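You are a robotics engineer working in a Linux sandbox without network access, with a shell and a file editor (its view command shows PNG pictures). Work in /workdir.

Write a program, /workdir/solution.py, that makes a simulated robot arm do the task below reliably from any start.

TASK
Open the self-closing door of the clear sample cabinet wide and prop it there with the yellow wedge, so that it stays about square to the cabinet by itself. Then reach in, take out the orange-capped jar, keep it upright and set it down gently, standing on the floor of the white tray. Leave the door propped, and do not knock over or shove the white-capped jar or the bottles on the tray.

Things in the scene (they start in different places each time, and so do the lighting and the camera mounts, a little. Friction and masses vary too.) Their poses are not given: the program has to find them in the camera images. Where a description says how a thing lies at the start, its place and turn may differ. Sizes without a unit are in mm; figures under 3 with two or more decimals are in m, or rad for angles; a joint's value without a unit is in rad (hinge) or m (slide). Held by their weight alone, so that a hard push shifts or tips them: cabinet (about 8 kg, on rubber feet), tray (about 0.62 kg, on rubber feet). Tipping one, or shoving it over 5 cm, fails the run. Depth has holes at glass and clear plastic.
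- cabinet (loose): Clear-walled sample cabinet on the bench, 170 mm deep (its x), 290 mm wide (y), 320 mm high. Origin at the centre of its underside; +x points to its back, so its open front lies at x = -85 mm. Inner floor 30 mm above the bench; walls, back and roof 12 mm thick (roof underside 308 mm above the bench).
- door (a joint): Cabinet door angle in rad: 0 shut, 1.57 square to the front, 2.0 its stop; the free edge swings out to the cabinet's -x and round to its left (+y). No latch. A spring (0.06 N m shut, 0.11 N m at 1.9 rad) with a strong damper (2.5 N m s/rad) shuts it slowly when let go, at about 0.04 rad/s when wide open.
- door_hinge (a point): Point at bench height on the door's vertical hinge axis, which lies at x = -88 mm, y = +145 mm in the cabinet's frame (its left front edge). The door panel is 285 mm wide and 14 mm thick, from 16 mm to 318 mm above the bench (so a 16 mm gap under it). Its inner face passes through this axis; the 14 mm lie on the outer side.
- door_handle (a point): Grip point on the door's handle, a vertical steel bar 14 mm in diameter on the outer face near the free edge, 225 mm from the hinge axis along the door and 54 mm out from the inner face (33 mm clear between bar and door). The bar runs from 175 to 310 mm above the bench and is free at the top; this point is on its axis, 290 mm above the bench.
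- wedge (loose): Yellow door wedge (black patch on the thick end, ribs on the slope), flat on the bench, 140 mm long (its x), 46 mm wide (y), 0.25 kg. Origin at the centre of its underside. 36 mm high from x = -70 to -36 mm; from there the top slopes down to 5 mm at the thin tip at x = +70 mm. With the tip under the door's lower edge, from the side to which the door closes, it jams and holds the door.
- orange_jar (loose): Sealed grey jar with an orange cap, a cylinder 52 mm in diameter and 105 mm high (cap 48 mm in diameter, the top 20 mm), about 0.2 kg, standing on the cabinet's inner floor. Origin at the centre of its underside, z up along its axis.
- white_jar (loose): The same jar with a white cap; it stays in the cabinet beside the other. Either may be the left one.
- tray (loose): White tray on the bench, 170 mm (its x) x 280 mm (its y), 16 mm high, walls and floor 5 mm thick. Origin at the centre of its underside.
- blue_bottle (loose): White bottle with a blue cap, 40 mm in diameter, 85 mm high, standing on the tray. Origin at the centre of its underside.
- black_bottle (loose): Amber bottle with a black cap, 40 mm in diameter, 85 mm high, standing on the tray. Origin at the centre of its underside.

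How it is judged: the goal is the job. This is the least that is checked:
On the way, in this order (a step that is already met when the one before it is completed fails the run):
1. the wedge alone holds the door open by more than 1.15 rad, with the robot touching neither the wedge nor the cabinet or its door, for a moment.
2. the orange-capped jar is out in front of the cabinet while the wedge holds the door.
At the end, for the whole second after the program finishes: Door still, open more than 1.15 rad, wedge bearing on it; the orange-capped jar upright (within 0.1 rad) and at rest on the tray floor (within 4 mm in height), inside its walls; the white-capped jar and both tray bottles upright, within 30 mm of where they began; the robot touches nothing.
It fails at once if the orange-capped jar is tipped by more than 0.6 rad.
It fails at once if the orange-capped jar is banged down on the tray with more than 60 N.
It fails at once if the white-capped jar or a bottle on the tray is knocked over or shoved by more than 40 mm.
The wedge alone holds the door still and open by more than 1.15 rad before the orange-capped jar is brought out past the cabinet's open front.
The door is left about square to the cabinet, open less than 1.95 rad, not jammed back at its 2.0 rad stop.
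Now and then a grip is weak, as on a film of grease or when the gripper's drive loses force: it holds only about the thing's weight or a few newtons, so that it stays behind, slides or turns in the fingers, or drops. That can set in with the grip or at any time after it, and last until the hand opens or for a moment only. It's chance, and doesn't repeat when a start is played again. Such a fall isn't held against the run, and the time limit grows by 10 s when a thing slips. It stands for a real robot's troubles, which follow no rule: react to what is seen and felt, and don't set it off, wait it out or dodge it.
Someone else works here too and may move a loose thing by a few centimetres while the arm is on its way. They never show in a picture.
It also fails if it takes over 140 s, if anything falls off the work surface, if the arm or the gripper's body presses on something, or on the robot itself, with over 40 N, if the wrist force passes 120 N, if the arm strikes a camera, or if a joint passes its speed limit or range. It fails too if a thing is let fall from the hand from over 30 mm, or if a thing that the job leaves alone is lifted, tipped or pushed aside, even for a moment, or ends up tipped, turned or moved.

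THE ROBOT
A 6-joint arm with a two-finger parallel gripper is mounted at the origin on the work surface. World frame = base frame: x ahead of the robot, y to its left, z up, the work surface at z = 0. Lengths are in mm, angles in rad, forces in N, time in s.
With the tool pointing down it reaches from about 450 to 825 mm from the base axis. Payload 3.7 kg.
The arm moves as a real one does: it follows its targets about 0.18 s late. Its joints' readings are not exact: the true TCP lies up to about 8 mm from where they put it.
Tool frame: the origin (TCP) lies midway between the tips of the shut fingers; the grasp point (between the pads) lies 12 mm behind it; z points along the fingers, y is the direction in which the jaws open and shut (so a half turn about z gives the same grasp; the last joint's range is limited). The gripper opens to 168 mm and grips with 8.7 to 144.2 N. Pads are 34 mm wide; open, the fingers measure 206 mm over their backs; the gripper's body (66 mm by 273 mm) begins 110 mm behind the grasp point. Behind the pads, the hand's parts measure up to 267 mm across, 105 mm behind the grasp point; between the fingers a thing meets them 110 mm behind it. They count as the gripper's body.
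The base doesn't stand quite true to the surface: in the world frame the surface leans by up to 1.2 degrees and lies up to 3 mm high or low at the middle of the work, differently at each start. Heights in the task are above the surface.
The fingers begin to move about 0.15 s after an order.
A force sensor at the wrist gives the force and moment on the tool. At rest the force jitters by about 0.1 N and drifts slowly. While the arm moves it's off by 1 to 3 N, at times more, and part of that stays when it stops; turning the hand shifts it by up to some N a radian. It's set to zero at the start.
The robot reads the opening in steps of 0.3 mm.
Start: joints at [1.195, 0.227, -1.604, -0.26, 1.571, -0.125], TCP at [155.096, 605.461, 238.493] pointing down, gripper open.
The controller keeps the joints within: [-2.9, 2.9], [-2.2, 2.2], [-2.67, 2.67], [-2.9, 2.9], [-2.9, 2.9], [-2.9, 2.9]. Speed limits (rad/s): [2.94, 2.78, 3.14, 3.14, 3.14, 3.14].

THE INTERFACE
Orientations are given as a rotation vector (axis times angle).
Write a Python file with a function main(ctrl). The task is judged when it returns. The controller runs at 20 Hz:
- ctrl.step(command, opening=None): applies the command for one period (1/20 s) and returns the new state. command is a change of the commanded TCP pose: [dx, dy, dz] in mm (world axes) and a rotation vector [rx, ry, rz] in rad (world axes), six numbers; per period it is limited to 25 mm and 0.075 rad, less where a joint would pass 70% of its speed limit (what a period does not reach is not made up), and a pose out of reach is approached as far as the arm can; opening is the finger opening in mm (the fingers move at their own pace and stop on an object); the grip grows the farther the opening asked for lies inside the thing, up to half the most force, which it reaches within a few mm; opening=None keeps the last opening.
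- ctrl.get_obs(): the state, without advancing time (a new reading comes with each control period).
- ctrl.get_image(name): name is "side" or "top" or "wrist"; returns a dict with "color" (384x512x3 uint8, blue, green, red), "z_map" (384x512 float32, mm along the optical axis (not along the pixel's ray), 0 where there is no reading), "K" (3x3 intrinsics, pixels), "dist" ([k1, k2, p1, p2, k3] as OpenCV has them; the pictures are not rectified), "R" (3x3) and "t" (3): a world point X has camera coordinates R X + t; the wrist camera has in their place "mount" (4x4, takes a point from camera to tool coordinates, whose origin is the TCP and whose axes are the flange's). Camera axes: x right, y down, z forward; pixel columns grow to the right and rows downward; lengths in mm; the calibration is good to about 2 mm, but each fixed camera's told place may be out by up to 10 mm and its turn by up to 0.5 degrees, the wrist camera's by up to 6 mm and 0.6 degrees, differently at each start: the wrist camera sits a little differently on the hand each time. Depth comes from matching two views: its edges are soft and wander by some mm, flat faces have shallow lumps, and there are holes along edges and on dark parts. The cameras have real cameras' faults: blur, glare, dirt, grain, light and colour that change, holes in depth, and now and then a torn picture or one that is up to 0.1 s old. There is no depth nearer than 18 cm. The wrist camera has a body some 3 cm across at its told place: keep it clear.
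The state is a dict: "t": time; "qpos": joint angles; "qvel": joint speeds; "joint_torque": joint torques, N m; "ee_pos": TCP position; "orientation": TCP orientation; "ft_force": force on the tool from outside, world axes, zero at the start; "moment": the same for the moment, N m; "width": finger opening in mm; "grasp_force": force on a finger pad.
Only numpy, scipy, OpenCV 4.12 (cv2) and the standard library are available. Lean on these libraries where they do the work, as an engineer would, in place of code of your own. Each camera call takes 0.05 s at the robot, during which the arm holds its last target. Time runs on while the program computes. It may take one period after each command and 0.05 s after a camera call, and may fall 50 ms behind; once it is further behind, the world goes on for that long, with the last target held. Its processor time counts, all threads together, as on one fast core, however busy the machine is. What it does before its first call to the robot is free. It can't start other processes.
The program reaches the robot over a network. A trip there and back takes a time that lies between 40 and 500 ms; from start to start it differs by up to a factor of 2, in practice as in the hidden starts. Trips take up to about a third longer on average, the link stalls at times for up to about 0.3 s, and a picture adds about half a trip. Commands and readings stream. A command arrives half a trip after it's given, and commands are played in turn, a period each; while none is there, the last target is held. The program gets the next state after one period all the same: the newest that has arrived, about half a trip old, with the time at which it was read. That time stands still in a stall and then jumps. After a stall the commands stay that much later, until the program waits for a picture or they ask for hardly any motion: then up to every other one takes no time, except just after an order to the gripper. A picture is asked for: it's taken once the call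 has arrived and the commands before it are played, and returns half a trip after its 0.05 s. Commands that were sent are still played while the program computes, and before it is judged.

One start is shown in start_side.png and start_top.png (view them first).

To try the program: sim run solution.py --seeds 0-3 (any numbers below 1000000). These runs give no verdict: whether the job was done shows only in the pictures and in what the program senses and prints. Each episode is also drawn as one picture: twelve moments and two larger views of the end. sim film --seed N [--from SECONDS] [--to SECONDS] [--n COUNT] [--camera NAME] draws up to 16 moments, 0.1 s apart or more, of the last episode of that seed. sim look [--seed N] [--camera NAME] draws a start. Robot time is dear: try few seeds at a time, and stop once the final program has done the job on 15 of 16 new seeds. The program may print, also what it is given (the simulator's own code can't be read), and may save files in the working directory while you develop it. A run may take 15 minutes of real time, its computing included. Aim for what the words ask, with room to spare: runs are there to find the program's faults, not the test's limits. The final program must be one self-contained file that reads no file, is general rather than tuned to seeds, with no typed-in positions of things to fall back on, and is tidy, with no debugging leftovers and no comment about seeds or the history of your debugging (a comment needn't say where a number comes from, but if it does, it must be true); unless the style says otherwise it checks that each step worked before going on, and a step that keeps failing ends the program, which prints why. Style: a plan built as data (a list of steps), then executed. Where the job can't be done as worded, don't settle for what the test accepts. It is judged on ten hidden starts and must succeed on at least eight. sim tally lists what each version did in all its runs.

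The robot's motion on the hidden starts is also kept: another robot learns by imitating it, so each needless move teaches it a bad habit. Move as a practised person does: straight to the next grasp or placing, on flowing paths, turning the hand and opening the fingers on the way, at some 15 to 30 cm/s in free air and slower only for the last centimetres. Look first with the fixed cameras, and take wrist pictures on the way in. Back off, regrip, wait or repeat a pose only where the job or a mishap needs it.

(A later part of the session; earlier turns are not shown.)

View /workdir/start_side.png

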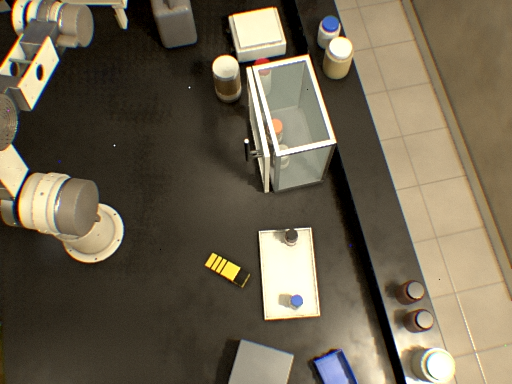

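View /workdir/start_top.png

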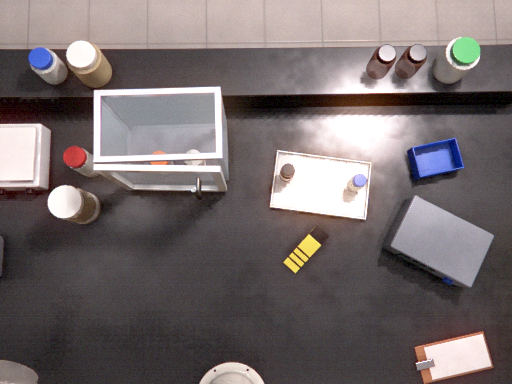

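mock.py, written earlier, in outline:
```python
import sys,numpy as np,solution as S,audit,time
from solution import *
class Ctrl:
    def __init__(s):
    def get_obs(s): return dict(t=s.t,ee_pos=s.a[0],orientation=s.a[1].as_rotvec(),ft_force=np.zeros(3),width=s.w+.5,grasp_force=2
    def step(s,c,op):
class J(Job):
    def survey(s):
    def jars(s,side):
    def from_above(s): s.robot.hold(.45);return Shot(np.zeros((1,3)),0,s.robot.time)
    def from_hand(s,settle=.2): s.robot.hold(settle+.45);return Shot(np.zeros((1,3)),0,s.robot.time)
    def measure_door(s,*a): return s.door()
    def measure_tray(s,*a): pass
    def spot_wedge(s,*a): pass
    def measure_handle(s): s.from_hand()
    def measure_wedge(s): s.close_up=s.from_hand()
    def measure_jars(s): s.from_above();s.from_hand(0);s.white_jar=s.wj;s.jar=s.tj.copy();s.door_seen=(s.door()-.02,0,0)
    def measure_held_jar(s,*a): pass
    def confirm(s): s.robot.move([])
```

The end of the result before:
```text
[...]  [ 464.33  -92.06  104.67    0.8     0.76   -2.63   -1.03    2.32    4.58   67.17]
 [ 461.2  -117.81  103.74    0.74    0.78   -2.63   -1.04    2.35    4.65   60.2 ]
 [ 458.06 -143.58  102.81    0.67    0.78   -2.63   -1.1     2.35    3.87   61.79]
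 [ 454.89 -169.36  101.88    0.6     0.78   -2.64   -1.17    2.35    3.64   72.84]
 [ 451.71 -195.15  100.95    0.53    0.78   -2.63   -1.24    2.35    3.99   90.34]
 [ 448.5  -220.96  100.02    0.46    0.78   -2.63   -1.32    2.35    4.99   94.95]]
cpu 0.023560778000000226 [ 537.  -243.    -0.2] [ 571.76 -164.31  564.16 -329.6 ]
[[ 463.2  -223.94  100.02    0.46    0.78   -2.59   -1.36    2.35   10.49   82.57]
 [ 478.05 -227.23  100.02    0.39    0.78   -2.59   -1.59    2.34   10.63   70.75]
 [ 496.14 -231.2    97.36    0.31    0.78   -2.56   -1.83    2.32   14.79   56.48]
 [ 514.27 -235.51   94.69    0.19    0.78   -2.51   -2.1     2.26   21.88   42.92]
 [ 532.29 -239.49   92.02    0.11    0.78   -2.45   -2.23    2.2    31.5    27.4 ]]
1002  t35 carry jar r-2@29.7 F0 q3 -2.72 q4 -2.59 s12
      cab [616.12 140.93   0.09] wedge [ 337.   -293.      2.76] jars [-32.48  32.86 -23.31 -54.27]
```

```bash
cd /workdir && cat > t10.py <<'E'
from mock import *
def job(i):
    c=Ctrl();j=J(c);j.case=i;j.g=np.random.default_rng(i);c.job=j;c.name='';j.survey();return j
j=job(1027)
for x in(-36,-18,0,18,36):
  print(x,[(j.room([p:=j.wedge_pose(j.wedge,0,x,t),withdrawn(p,50)],66).round(),arm_room([p,withdrawn(p,50)]).round()) for t in(0,.15,.3,.45)])
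j=job(1029);j.door_seen=(1.8,0,0);g=j.shifting_grasp();print(g,j.wedge_room(j.wedge,g,1.8))
for sh in [(-60,0),(-80,0),(-100,0),(-120,0),(-80,-40),(-60,-60),(-100,-40),(-80,-80),(-120,-60)]:
    w=j.wedge+[*sh,0];p=j.wedge_pose(w,0,*g[1:]);print(sh,arm_room([p,withdrawn(p,45)]),j.room(np.linspace(j.wedge_pose(j.wedge,*g),p,4),46),j.wedge_room(w,[0],1.86),j.wedge_room(w,[30],1.86))
j=job(1001);j.door_seen=(1.45,0,0);P=np.array([j.wedge_pose(p) for p in j.wedge_slide(0)]);print(P,arm_room(P),j.room(P,46))
for i in (1000,1100,1001,1002,1004):
  j=job(i);j.white_jar=j.wj;j.jar=j.tj;j.door_seen=(1.73,0,0)
  print(i,'yaw',np.arange(-.2,.61,.1))
  for t in np.arange(.5,1.1,.08):
    P=j.jar_pose(j.jar,j.cabinet[2]+np.arange(-.2,.61,.1),t);print('%.2f'%t,arm_room(P).round(),j.room(P,59).round())
E
python3 t10.py
```

```text
-36 [(array([-15., -15.]), array([50., 54.])), (array([-5., -7.]), array([29., 28.])), (array([-14.,  -2.]), array([13.,  5.])), (array([17., 41.]), array([  5., -13.]))]
-18 [(array([-20., -20.]), array([41., 45.])), (array([ -9., -11.]), array([21., 19.])), (array([ 0., 15.]), array([ 6., -3.])), (array([35., 58.]), array([ -1., -20.]))]
0 [(array([-5., -5.]), array([33., 37.])), (array([-13.,  -9.]), array([13., 12.])), (array([18., 33.]), array([ -1., -11.])), (array([52., 75.]), array([ -7., -27.]))]
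18 [(array([-10., -10.]), array([25., 29.])), (array([1., 8.]), array([6., 4.])), (array([35., 50.]), array([ -8., -18.])), (array([69., 93.]), array([-13., -34.]))]
36 [(array([-13., -13.]), array([17., 21.])), (array([18., 26.]), array([-2., -4.])), (array([52., 67.]), array([-15., -25.])), (array([ 87., 111.]), array([-19., -41.]))]
(0, 0, np.float64(0.3)) 26.062867839963403
(-60, 0) [  0.48 -11.37] [31.28 50.26 69.81 89.56] 16.060708760678338 22.361227738205343
(-80, 0) [ -8.18 -20.77] [ 31.28  56.74  82.96 109.4 ] 36.011728765743925 42.312247743270945
(-100, 0) [-16.54 -30.12] [ 31.28  63.26  96.16 129.29] 55.9627487708095 62.263267748336546
(-120, 0) [-24.46 -39.41] [ 31.28  69.81 109.4  147.1 ] 75.9137687758751 76.75890347965675
(-80, -40) [ -7.16 -19.82] [31.28 61.07 77.28 92.7 ] 33.214014872242615 40.21455088565514
(-60, -60) [ 2.65 -9.25] [31.28 55.47 58.53 66.54] 11.864137920426373 31.73555439508976
(-100, -40) [-15.54 -29.14] [ 31.28  67.17  87.89 111.03] 53.16503487730819 60.123386148906214
(-80, -80) [ -4.45 -16.86] [31.28 58.57 62.89 80.07] 35.364659438390966 56.11617762339653
(-120, -60) [-22.46 -37.1 ] [ 31.28  72.25  92.7  124.22] 71.72270185542017 83.6658818754115
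[[377.09 173.73  19.    -1.54   0.  ]
 [375.24 233.7   19.    -1.54   0.  ]
 [370.22 245.73  19.    -1.62   0.  ]
 [366.12 258.1   19.    -1.69   0.  ]
 [362.95 270.75  19.    -1.77   0.  ]
 [360.75 283.6   19.    -1.84   0.  ]] [10.04 22.95 24.06 25.8  28.16 31.11] [ 27.76  30.    13.67  -6.22  -7.41 -20.32]
1000 yaw [-0.2 -0.1  0.   0.1  0.2  0.3  0.4  0.5  0.6]
0.50 [49. 46. 44. 42. 40. 39. 38. 37. 37.] [-6. -5. -4. -7. -6. -6. -4. -6. -6.]
0.58 [47. 44. 42. 40. 38. 37. 35. 34. 34.] [-7. -7. -7. -7. -7. -7. -7. -7. -7.]
0.66 [48. 45. 43. 41. 39. 36. 36. 35. 34.] [ -7.  -7.  -8. -10. -11. -11. -11. -11. -11.]
0.74 [51. 38. 26. 17. 11.  8.  9. 12. 20.] [ -6.  -6.  -7.  -7.  -6.  -4.  -8. -13. -17.]
0.82 [ 32.  16.   3.  -6. -13. -16. -16. -13.  -6.] [-6. -7. -7. -6. -6.  3. -2. -6. -6.]
0.90 [ 13.  -3. -16. -26. -33. -37. -37. -34. -27.] [-6. -7. -7. -7. -5.  7. -3. -5. -6.]
0.98 [ -4. -20. -33. -43. -50. -54. -54. -51. -45.] [-6. -7. -7. -7. -2.  7. -2. -6. -6.]
1.06 [-17. -33. -46. -56. -63. -67. -68. -65. -59.] [-6. -7. -7. -7.  0.  7. -3. -5. -5.]
1100 yaw [-0.2 -0.1  0.   0.1  0.2  0.3  0.4  0.5  0.6]
0.50 [33. 31. 29. 27. 26. 26. 25. 25. 26.] [-5. -4. -4. -4. -5. -5. -6. -4. -5.]
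0.58 [32. 29. 28. 26. 24. 23. 23. 22. 22.] [-7. -7. -7. -7. -7. -7. -7. -7. -7.]
0.66 [33. 31. 28. 24. 23. 24. 23. 22. 21.] [-10. -10. -11. -11. -11. -11. -11. -11. -11.]
0.74 [19.  8. -0. -5. -7. -4.  2. 12. 23.] [  3.  -1.  -1.  -6.  -5.  -9. -13. -17. -17.]
0.82 [ -5. -16. -25. -30. -32. -30. -24. -14.   0.] [ 10.   8.  -1.  -5.  -0.  -4.  -4.  -5. -11.]
0.90 [-24. -36. -45. -50. -52. -51. -45. -36. -22.] [10. 12.  7. -1. -2. -5. -2. -5. -5.]
0.98 [-40. -52. -61. -66. -69. -68. -62. -53. -40.] [10. 12. 14.  6. -0. -3. -3. -6. -6.]
1.06 [-53. -65. -73. -79. -82. -81. -76. -67. -54.] [10. 12. 14. 13.  6. -1. -5. -6. -5.]
1001 yaw [-0.2 -0.1  0.   0.1  0.2  0.3  0.4  0.5  0.6]
0.50 [61. 58. 55. 53. 52. 50. 49. 49. 49.] [-4. -4. -7. -7. -7. -6. -5. -6. -5.]
0.58 [59. 56. 53. 51. 49. 48. 47. 46. 46.] [-7. -7. -7. -7. -7. -7. -7. -7. -7.]
0.66 [59. 56. 54. 52. 50. 48. 47. 46. 45.] [ -8.  -9. -10. -11. -11. -11. -11. -11. -11.]
0.74 [62. 50. 38. 30. 24. 21. 21. 25. 32.] [ -5.  -4.  -7.  -7.  -6.  -6. -10. -15. -17.]
0.82 [42. 27. 15.  6.  0. -3. -3.  1.  7.] [-6. -5. -7. -7. -3. -0. -5. -8. -9.]
0.90 [ 23.   8.  -4. -14. -20. -24. -24. -21. -14.] [ -6.  -6.  -7.  -7.  -1.  -0.  -6.  -8. -10.]
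0.98 [  7.  -8. -21. -30. -37. -41. -41. -38. -32.] [ -7.  -6.  -7.  -7.   2.  -0.  -6.  -8. -13.]
1.06 [ -7. -22. -34. -44. -51. -55. -55. -53. -46.] [ -7.  -7.  -7.  -6.   3.  -0.  -6.  -8. -14.]
1002 yaw [-0.2 -0.1  0.   0.1  0.2  0.3  0.4  0.5  0.6]
0.50 [52. 49. 48. 46. 46. 45. 45. 46. 47.] [-4. -6. -6. -7. -7. -6. -4. -6. -5.]
0.58 [50. 47. 46. 44. 43. 42. 42. 42. 43.] [-7. -7. -7. -7. -7. -7. -7. -7. -7.]
0.66 [50. 48. 47. 45. 43. 42. 41. 41. 41.] [ -7.  -5.  -7.  -8.  -9. -11. -11. -11. -11.]
0.74 [34. 25. 20. 17. 18. 21. 29. 39. 42.] [ -7.  -6.  -7.  -7.  -6.  -0.  -5. -10. -15.]
0.82 [11.  2. -4. -7. -7. -3.  4. 15. 30.] [-6. -5. -7. -7. -5.  6. -3. -5. -6.]
0.90 [ -8. -18. -24. -28. -28. -25. -18.  -7.   8.] [-7. -5. -7. -7. -2.  6. -3. -6. -5.]
0.98 [-25. -35. -41. -45. -45. -42. -35. -25. -10.] [-7. -7. -7. -7.  0.  6. -3. -6. -5.]
1.06 [-39. -48. -55. -59. -59. -56. -50. -40. -26.] [-6. -6. -7. -7.  3.  6. -3. -5. -5.]
1004 yaw [-0.2 -0.1  0.   0.1  0.2  0.3  0.4  0.5  0.6]
0.50 [56. 53. 51. 49. 47. 46. 46. 46. 46.] [-4. -4. -7. -6. -7. -6. -4. -5. -5.]
0.58 [54. 51. 49. 47. 45. 44. 43. 42. 42.] [-6. -6. -7. -7. -7. -7. -7. -7. -7.]
0.66 [54. 52. 50. 48. 46. 44. 43. 42. 41.] [ -6.  -5.  -7.  -7.  -6.  -5.  -8. -10. -11.]
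0.74 [52. 40. 30. 23. 18. 17. 20. 25. 34.] [-4. -6. -7. -7. -5.  5. -1. -5. -6.]
0.82 [31. 17.  7. -1. -6. -7. -5.  0.  9.] [-4. -7. -6. -7. -2.  7. -1. -6. -5.]
0.90 [ 11.  -2. -13. -21. -26. -28. -26. -21. -12.] [-5. -7. -7. -7.  1.  7. -1. -6. -5.]
0.98 [ -5. -19. -30. -38. -43. -45. -44. -39. -30.] [-5. -6. -7. -7.  3.  7. -2. -5. -6.]
1.06 [-19. -33. -43. -52. -57. -59. -58. -53. -45.] [-6. -7. -7. -6.  6.  7. -1. -5. -6.]
```

```bash
cd /workdir && cat selfc.py; cat > t10.py <<'E'
from mock import *
import selfc
def job(i):
    c=Ctrl();j=J(c);j.case=i;j.g=np.random.default_rng(i);c.job=j;c.name='';j.survey();return j
Y=np.arange(-.3,.45,.01)
for i in (1000,1100,1001,1101,1002,1004,1034):
  j=job(i);j.white_jar=j.wj;j.jar=j.tj;j.door_seen=(1.73 if i<1100 else 1.62,0,0)
  print(i,j.lj.ravel())
  for dz in (0,-14):
   for t in np.arange(.66,.9,.04):
    P=j.jar_pose(j.jar+[0,0,dz],j.cabinet[2]+Y,t);r=j.room(P,59,give=3);k=r.argmax();p=P[k]
    print('  %d %.2f yaw %.2f arm %.0f self %.0f room %.1f cab %.1f door1.82 %.1f'%(dz,t,Y[k],arm_room(p)[0],selfc.selfd(p)[3:].min(),r[k],j.room(p,59,give=99)[0],j.room(P,59,1.82,give=3).max()))
E
python3 t10.py
```

```text
from solution import *
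from g1 import box
a=np.linspace(0,6.28,24)
HS=np.array([[35*np.cos(t),35*np.sin(t),z] for t in a for z in np.linspace(-386,-262,9)]);BD=box([-33,-137,-262],[33,137,-120],20)
def selfd(pose):
    q=arm_joints(pose)[0][0];P=hand_rotation(pose).apply(np.vstack([HS,BD]))+pose[:3]
    P=Rotation.from_euler('z',-q[0]).apply(P)-[0,0,309.6]
    U=Rotation.from_euler('y',-q[1]).apply(P);E=U-[0,0,334.6];F=Rotation.from_euler('y',q[2]).apply(E)
    el=np.c_[np.hypot(E[:,0],E[:,2])-58,np.maximum(-40-E[:,1],E[:,1]-160)];el=np.linalg.norm(np.maximum(el,0),axis=1)+np.minimum(el.max(1),0)
    return np.r_[q[2:],box_distance(U,(-42,60,0),(42,150,334)).min(),el.min(),box_distance(F,(-36,-25,0),(36,42,325)).min()].round(2)
if __name__=='__main__':
  np.set_printoptions(suppress=True)
  print('q3 q4 q5 upper elbow fore')
  for t in(.8,.83,.85,.87): print('test',selfd(np.array([560,78,120,0,t])))
  for p in([540,78,120,.3,.85],[530,78,120,.4,.85],[530,78,120,.6,.9],[530,78,120,.9,.9],[540,78,120,.2,.8],[550,78,120,.0,.78],[560,78,120,.4,.9],[520,78,120,.4,.75],[510,78,120,0,.62]): print(p,selfd(np.array(p)))
1000 [-28.97  34.83 -30.23 -55.58]
  0 0.66 yaw -0.30 arm 50 self 77 room -6.3 cab -6.3 door1.82 -6.3
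  0 0.70 yaw -0.27 arm 51 self 73 room -0.7 cab -0.6 door1.82 -0.6
  0 0.74 yaw -0.17 arm 49 self 71 room -1.6 cab -1.6 door1.82 -1.0
  0 0.78 yaw 0.30 arm -4 self 8 room 4.3 cab 4.3 door1.82 5.2
  0 0.82 yaw 0.30 arm -16 self -2 room 6.3 cab 6.9 door1.82 8.3
  0 0.86 yaw 0.29 arm -27 self -1 room 6.8 cab 7.8 door1.82 8.8
  -14 0.66 yaw -0.30 arm 53 self 75 room -9.1 cab -9.1 door1.82 -9.1
  -14 0.70 yaw -0.27 arm 53 self 71 room -1.8 cab -0.6 door1.82 -0.6
  -14 0.74 yaw -0.17 arm 43 self 68 room -1.6 cab -1.6 door1.82 -1.0
  -14 0.78 yaw 0.30 arm -9 self 4 room 4.4 cab 4.5 door1.82 5.2
  -14 0.82 yaw 0.30 arm -20 self -2 room 6.3 cab 6.9 door1.82 8.3
  -14 0.86 yaw 0.29 arm -30 self -1 room 6.8 cab 7.8 door1.82 8.8
1100 [-23.78 -56.96 -37.16  31.79]
  0 0.66 yaw -0.30 arm 35 self 82 room -9.7 cab -9.7 door1.82 -9.7
  0 0.70 yaw -0.27 arm 36 self 73 room -4.8 cab -4.8 door1.82 -4.8
  0 0.74 yaw -0.24 arm 24 self 54 room 2.7 cab 2.7 door1.82 2.7
  0 0.78 yaw -0.22 arm 9 self 39 room 11.0 cab 11.0 door1.82 11.0
  0 0.82 yaw -0.18 arm -7 self 27 room 13.4 cab 13.9 door1.82 13.4
  0 0.86 yaw -0.14 arm -22 self 8 room 14.6 cab 14.7 door1.82 14.6
  -14 0.66 yaw -0.30 arm 38 self 79 room -14.3 cab -14.3 door1.82 -14.3
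  -14 0.70 yaw -0.27 arm 35 self 67 room -5.8 cab -5.8 door1.82 -5.8
  -14 0.74 yaw -0.24 arm 19 self 48 room 2.6 cab 2.6 door1.82 2.6
  -14 0.78 yaw -0.22 arm 5 self 35 room 11.1 cab 11.1 door1.82 11.1
  -14 0.82 yaw -0.18 arm -11 self 22 room 13.4 cab 13.9 door1.82 13.4
  -14 0.86 yaw -0.14 arm -25 self 4 room 14.6 cab 14.7 door1.82 14.6
1001 [-26.69  30.13 -37.31 -50.99]
  0 0.66 yaw -0.30 arm 62 self 79 room -7.9 cab -7.9 door1.82 -7.9
  0 0.70 yaw -0.11 arm 58 self 89 room -3.0 cab -3.0 door1.82 -3.0
  0 0.74 yaw -0.06 arm 45 self 77 room -1.3 cab -1.3 door1.82 -2.2
  0 0.78 yaw 0.26 arm 9 self 26 room 3.7 cab 3.7 door1.82 4.6
  0 0.82 yaw 0.25 arm -2 self 13 room 4.5 cab 6.6 door1.82 5.1
  0 0.86 yaw 0.24 arm -12 self 4 room 4.8 cab 7.6 door1.82 5.4
  -14 0.66 yaw -0.30 arm 64 self 78 room -11.4 cab -11.4 door1.82 -11.4
  -14 0.70 yaw -0.13 arm 60 self 85 room -3.7 cab -3.7 door1.82 -3.7
  -14 0.74 yaw -0.05 arm 39 self 69 room -1.6 cab -0.9 door1.82 -2.3
  -14 0.78 yaw 0.26 arm 5 self 21 room 3.9 cab 3.9 door1.82 4.6
  -14 0.82 yaw 0.25 arm -5 self 9 room 4.5 cab 6.6 door1.82 5.1
  -14 0.86 yaw 0.24 arm -15 self 4 room 4.8 cab 7.6 door1.82 5.4
1101 [-21.63 -50.73 -19.8   30.57]
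  0 0.66 yaw -0.30 arm 48 self 86 room -10.6 cab -10.6 door1.82 -10.6
  0 0.70 yaw -0.27 arm 48 self 82 room -6.7 cab -6.7 door1.82 -6.7
  0 0.74 yaw -0.24 arm 41 self 74 room 0.6 cab 0.6 door1.82 0.6
  0 0.78 yaw -0.18 arm 21 self 51 room 8.8 cab 8.8 door1.82 8.8
  0 0.82 yaw -0.15 arm 6 self 35 room 9.2 cab 9.8 door1.82 9.2
  0 0.86 yaw -0.11 arm -8 self 24 room 9.5 cab 10.2 door1.82 9.5
  -14 0.66 yaw -0.30 arm 50 self 84 room -16.4 cab -16.4 door1.82 -16.4
  -14 0.70 yaw -0.27 arm 51 self 79 room -8.0 cab -8.0 door1.82 -8.0
  -14 0.74 yaw -0.24 arm 35 self 68 room 0.5 cab 0.5 door1.82 0.5
  -14 0.78 yaw -0.18 arm 16 self 45 room 8.8 cab 8.9 door1.82 8.8
  -14 0.82 yaw -0.15 arm 2 self 32 room 9.2 cab 9.8 door1.82 9.2
  -14 0.86 yaw -0.11 arm -12 self 22 room 9.5 cab 10.2 door1.82 9.5
1002 [-32.48  32.86 -23.31 -54.27]
  0 0.66 yaw -0.30 arm 53 self 96 room -3.4 cab -3.4 door1.82 -3.4
  0 0.70 yaw -0.30 arm 54 self 89 room -1.4 cab -1.4 door1.82 -1.4
  0 0.74 yaw 0.27 arm 20 self 37 room 1.0 cab 1.0 door1.82 1.7
  0 0.78 yaw 0.30 arm 9 self 23 room 5.9 cab 5.9 door1.82 7.9
  0 0.82 yaw 0.29 arm -4 self 7 room 6.9 cab 6.9 door1.82 8.9
  0 0.86 yaw 0.28 arm -15 self -3 room 8.0 cab 8.0 door1.82 9.6
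  -14 0.66 yaw -0.30 arm 55 self 93 room -5.6 cab -5.6 door1.82 -5.6
  -14 0.70 yaw -0.28 arm 50 self 82 room -1.7 cab -1.7 door1.82 -1.4
  -14 0.74 yaw 0.26 arm 14 self 30 room 0.9 cab 1.2 door1.82 1.6
  -14 0.78 yaw 0.30 arm 4 self 17 room 5.9 cab 5.9 door1.82 7.9
  -14 0.82 yaw 0.29 arm -8 self 4 room 6.9 cab 6.9 door1.82 8.9
  -14 0.86 yaw 0.28 arm -19 self -7 room 8.0 cab 8.0 door1.82 9.6
1004 [-41.98  31.04 -38.54 -54.34]
  0 0.66 yaw -0.06 arm 51 self 92 room -1.7 cab -1.7 door1.82 -2.5
  0 0.70 yaw 0.27 arm 31 self 51 room 2.6 cab 2.6 door1.82 3.5
  0 0.74 yaw 0.30 arm 17 self 34 room 7.6 cab 7.6 door1.82 8.9
  0 0.78 yaw 0.28 arm 5 self 19 room 8.0 cab 9.0 door1.82 9.8
  0 0.82 yaw 0.28 arm -7 self 5 room 8.8 cab 8.8 door1.82 10.6
  0 0.86 yaw 0.27 arm -18 self -3 room 9.8 cab 9.8 door1.82 11.3
  -14 0.66 yaw -0.06 arm 54 self 85 room -1.7 cab -1.7 door1.82 -3.1
  -14 0.70 yaw 0.26 arm 25 self 45 room 2.3 cab 2.3 door1.82 3.0
  -14 0.74 yaw 0.30 arm 13 self 28 room 7.6 cab 7.6 door1.82 8.9
  -14 0.78 yaw 0.28 arm 1 self 14 room 8.0 cab 9.0 door1.82 9.8
  -14 0.82 yaw 0.28 arm -11 self 1 room 8.8 cab 8.8 door1.82 10.6
  -14 0.86 yaw 0.27 arm -21 self -4 room 9.8 cab 9.8 door1.82 11.3
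1034 [-17.49  31.29 -40.06 -50.55]
  0 0.66 yaw -0.17 arm 104 self 95 room -11.0 cab -11.0 door1.82 -11.0
  0 0.70 yaw -0.27 arm 108 self 83 room -10.3 cab -10.3 door1.82 -10.3
  0 0.74 yaw -0.24 arm 108 self 84 room -3.5 cab -3.5 door1.82 -3.5
  0 0.78 yaw -0.04 arm 74 self 100 room -1.7 cab -1.7 door1.82 -0.9
  0 0.82 yaw 0.25 arm 43 self 68 room 2.2 cab 3.1 door1.82 2.7
  0 0.86 yaw 0.24 arm 33 self 57 room 2.7 cab 6.8 door1.82 3.2
  -14 0.66 yaw -0.30 arm 111 self 81 room -20.6 cab -20.6 door1.82 -20.6
  -14 0.70 yaw -0.27 arm 110 self 83 room -12.1 cab -12.1 door1.82 -12.1
  -14 0.74 yaw -0.24 arm 106 self 83 room -3.7 cab -3.7 door1.82 -3.7
  -14 0.78 yaw -0.04 arm 70 self 98 room -1.7 cab -1.7 door1.82 -0.9
  -14 0.82 yaw 0.25 arm 40 self 64 room 2.2 cab 4.2 door1.82 2.7
  -14 0.86 yaw 0.24 arm 31 self 53 room 2.7 cab 6.8 door1.82 3.2
```

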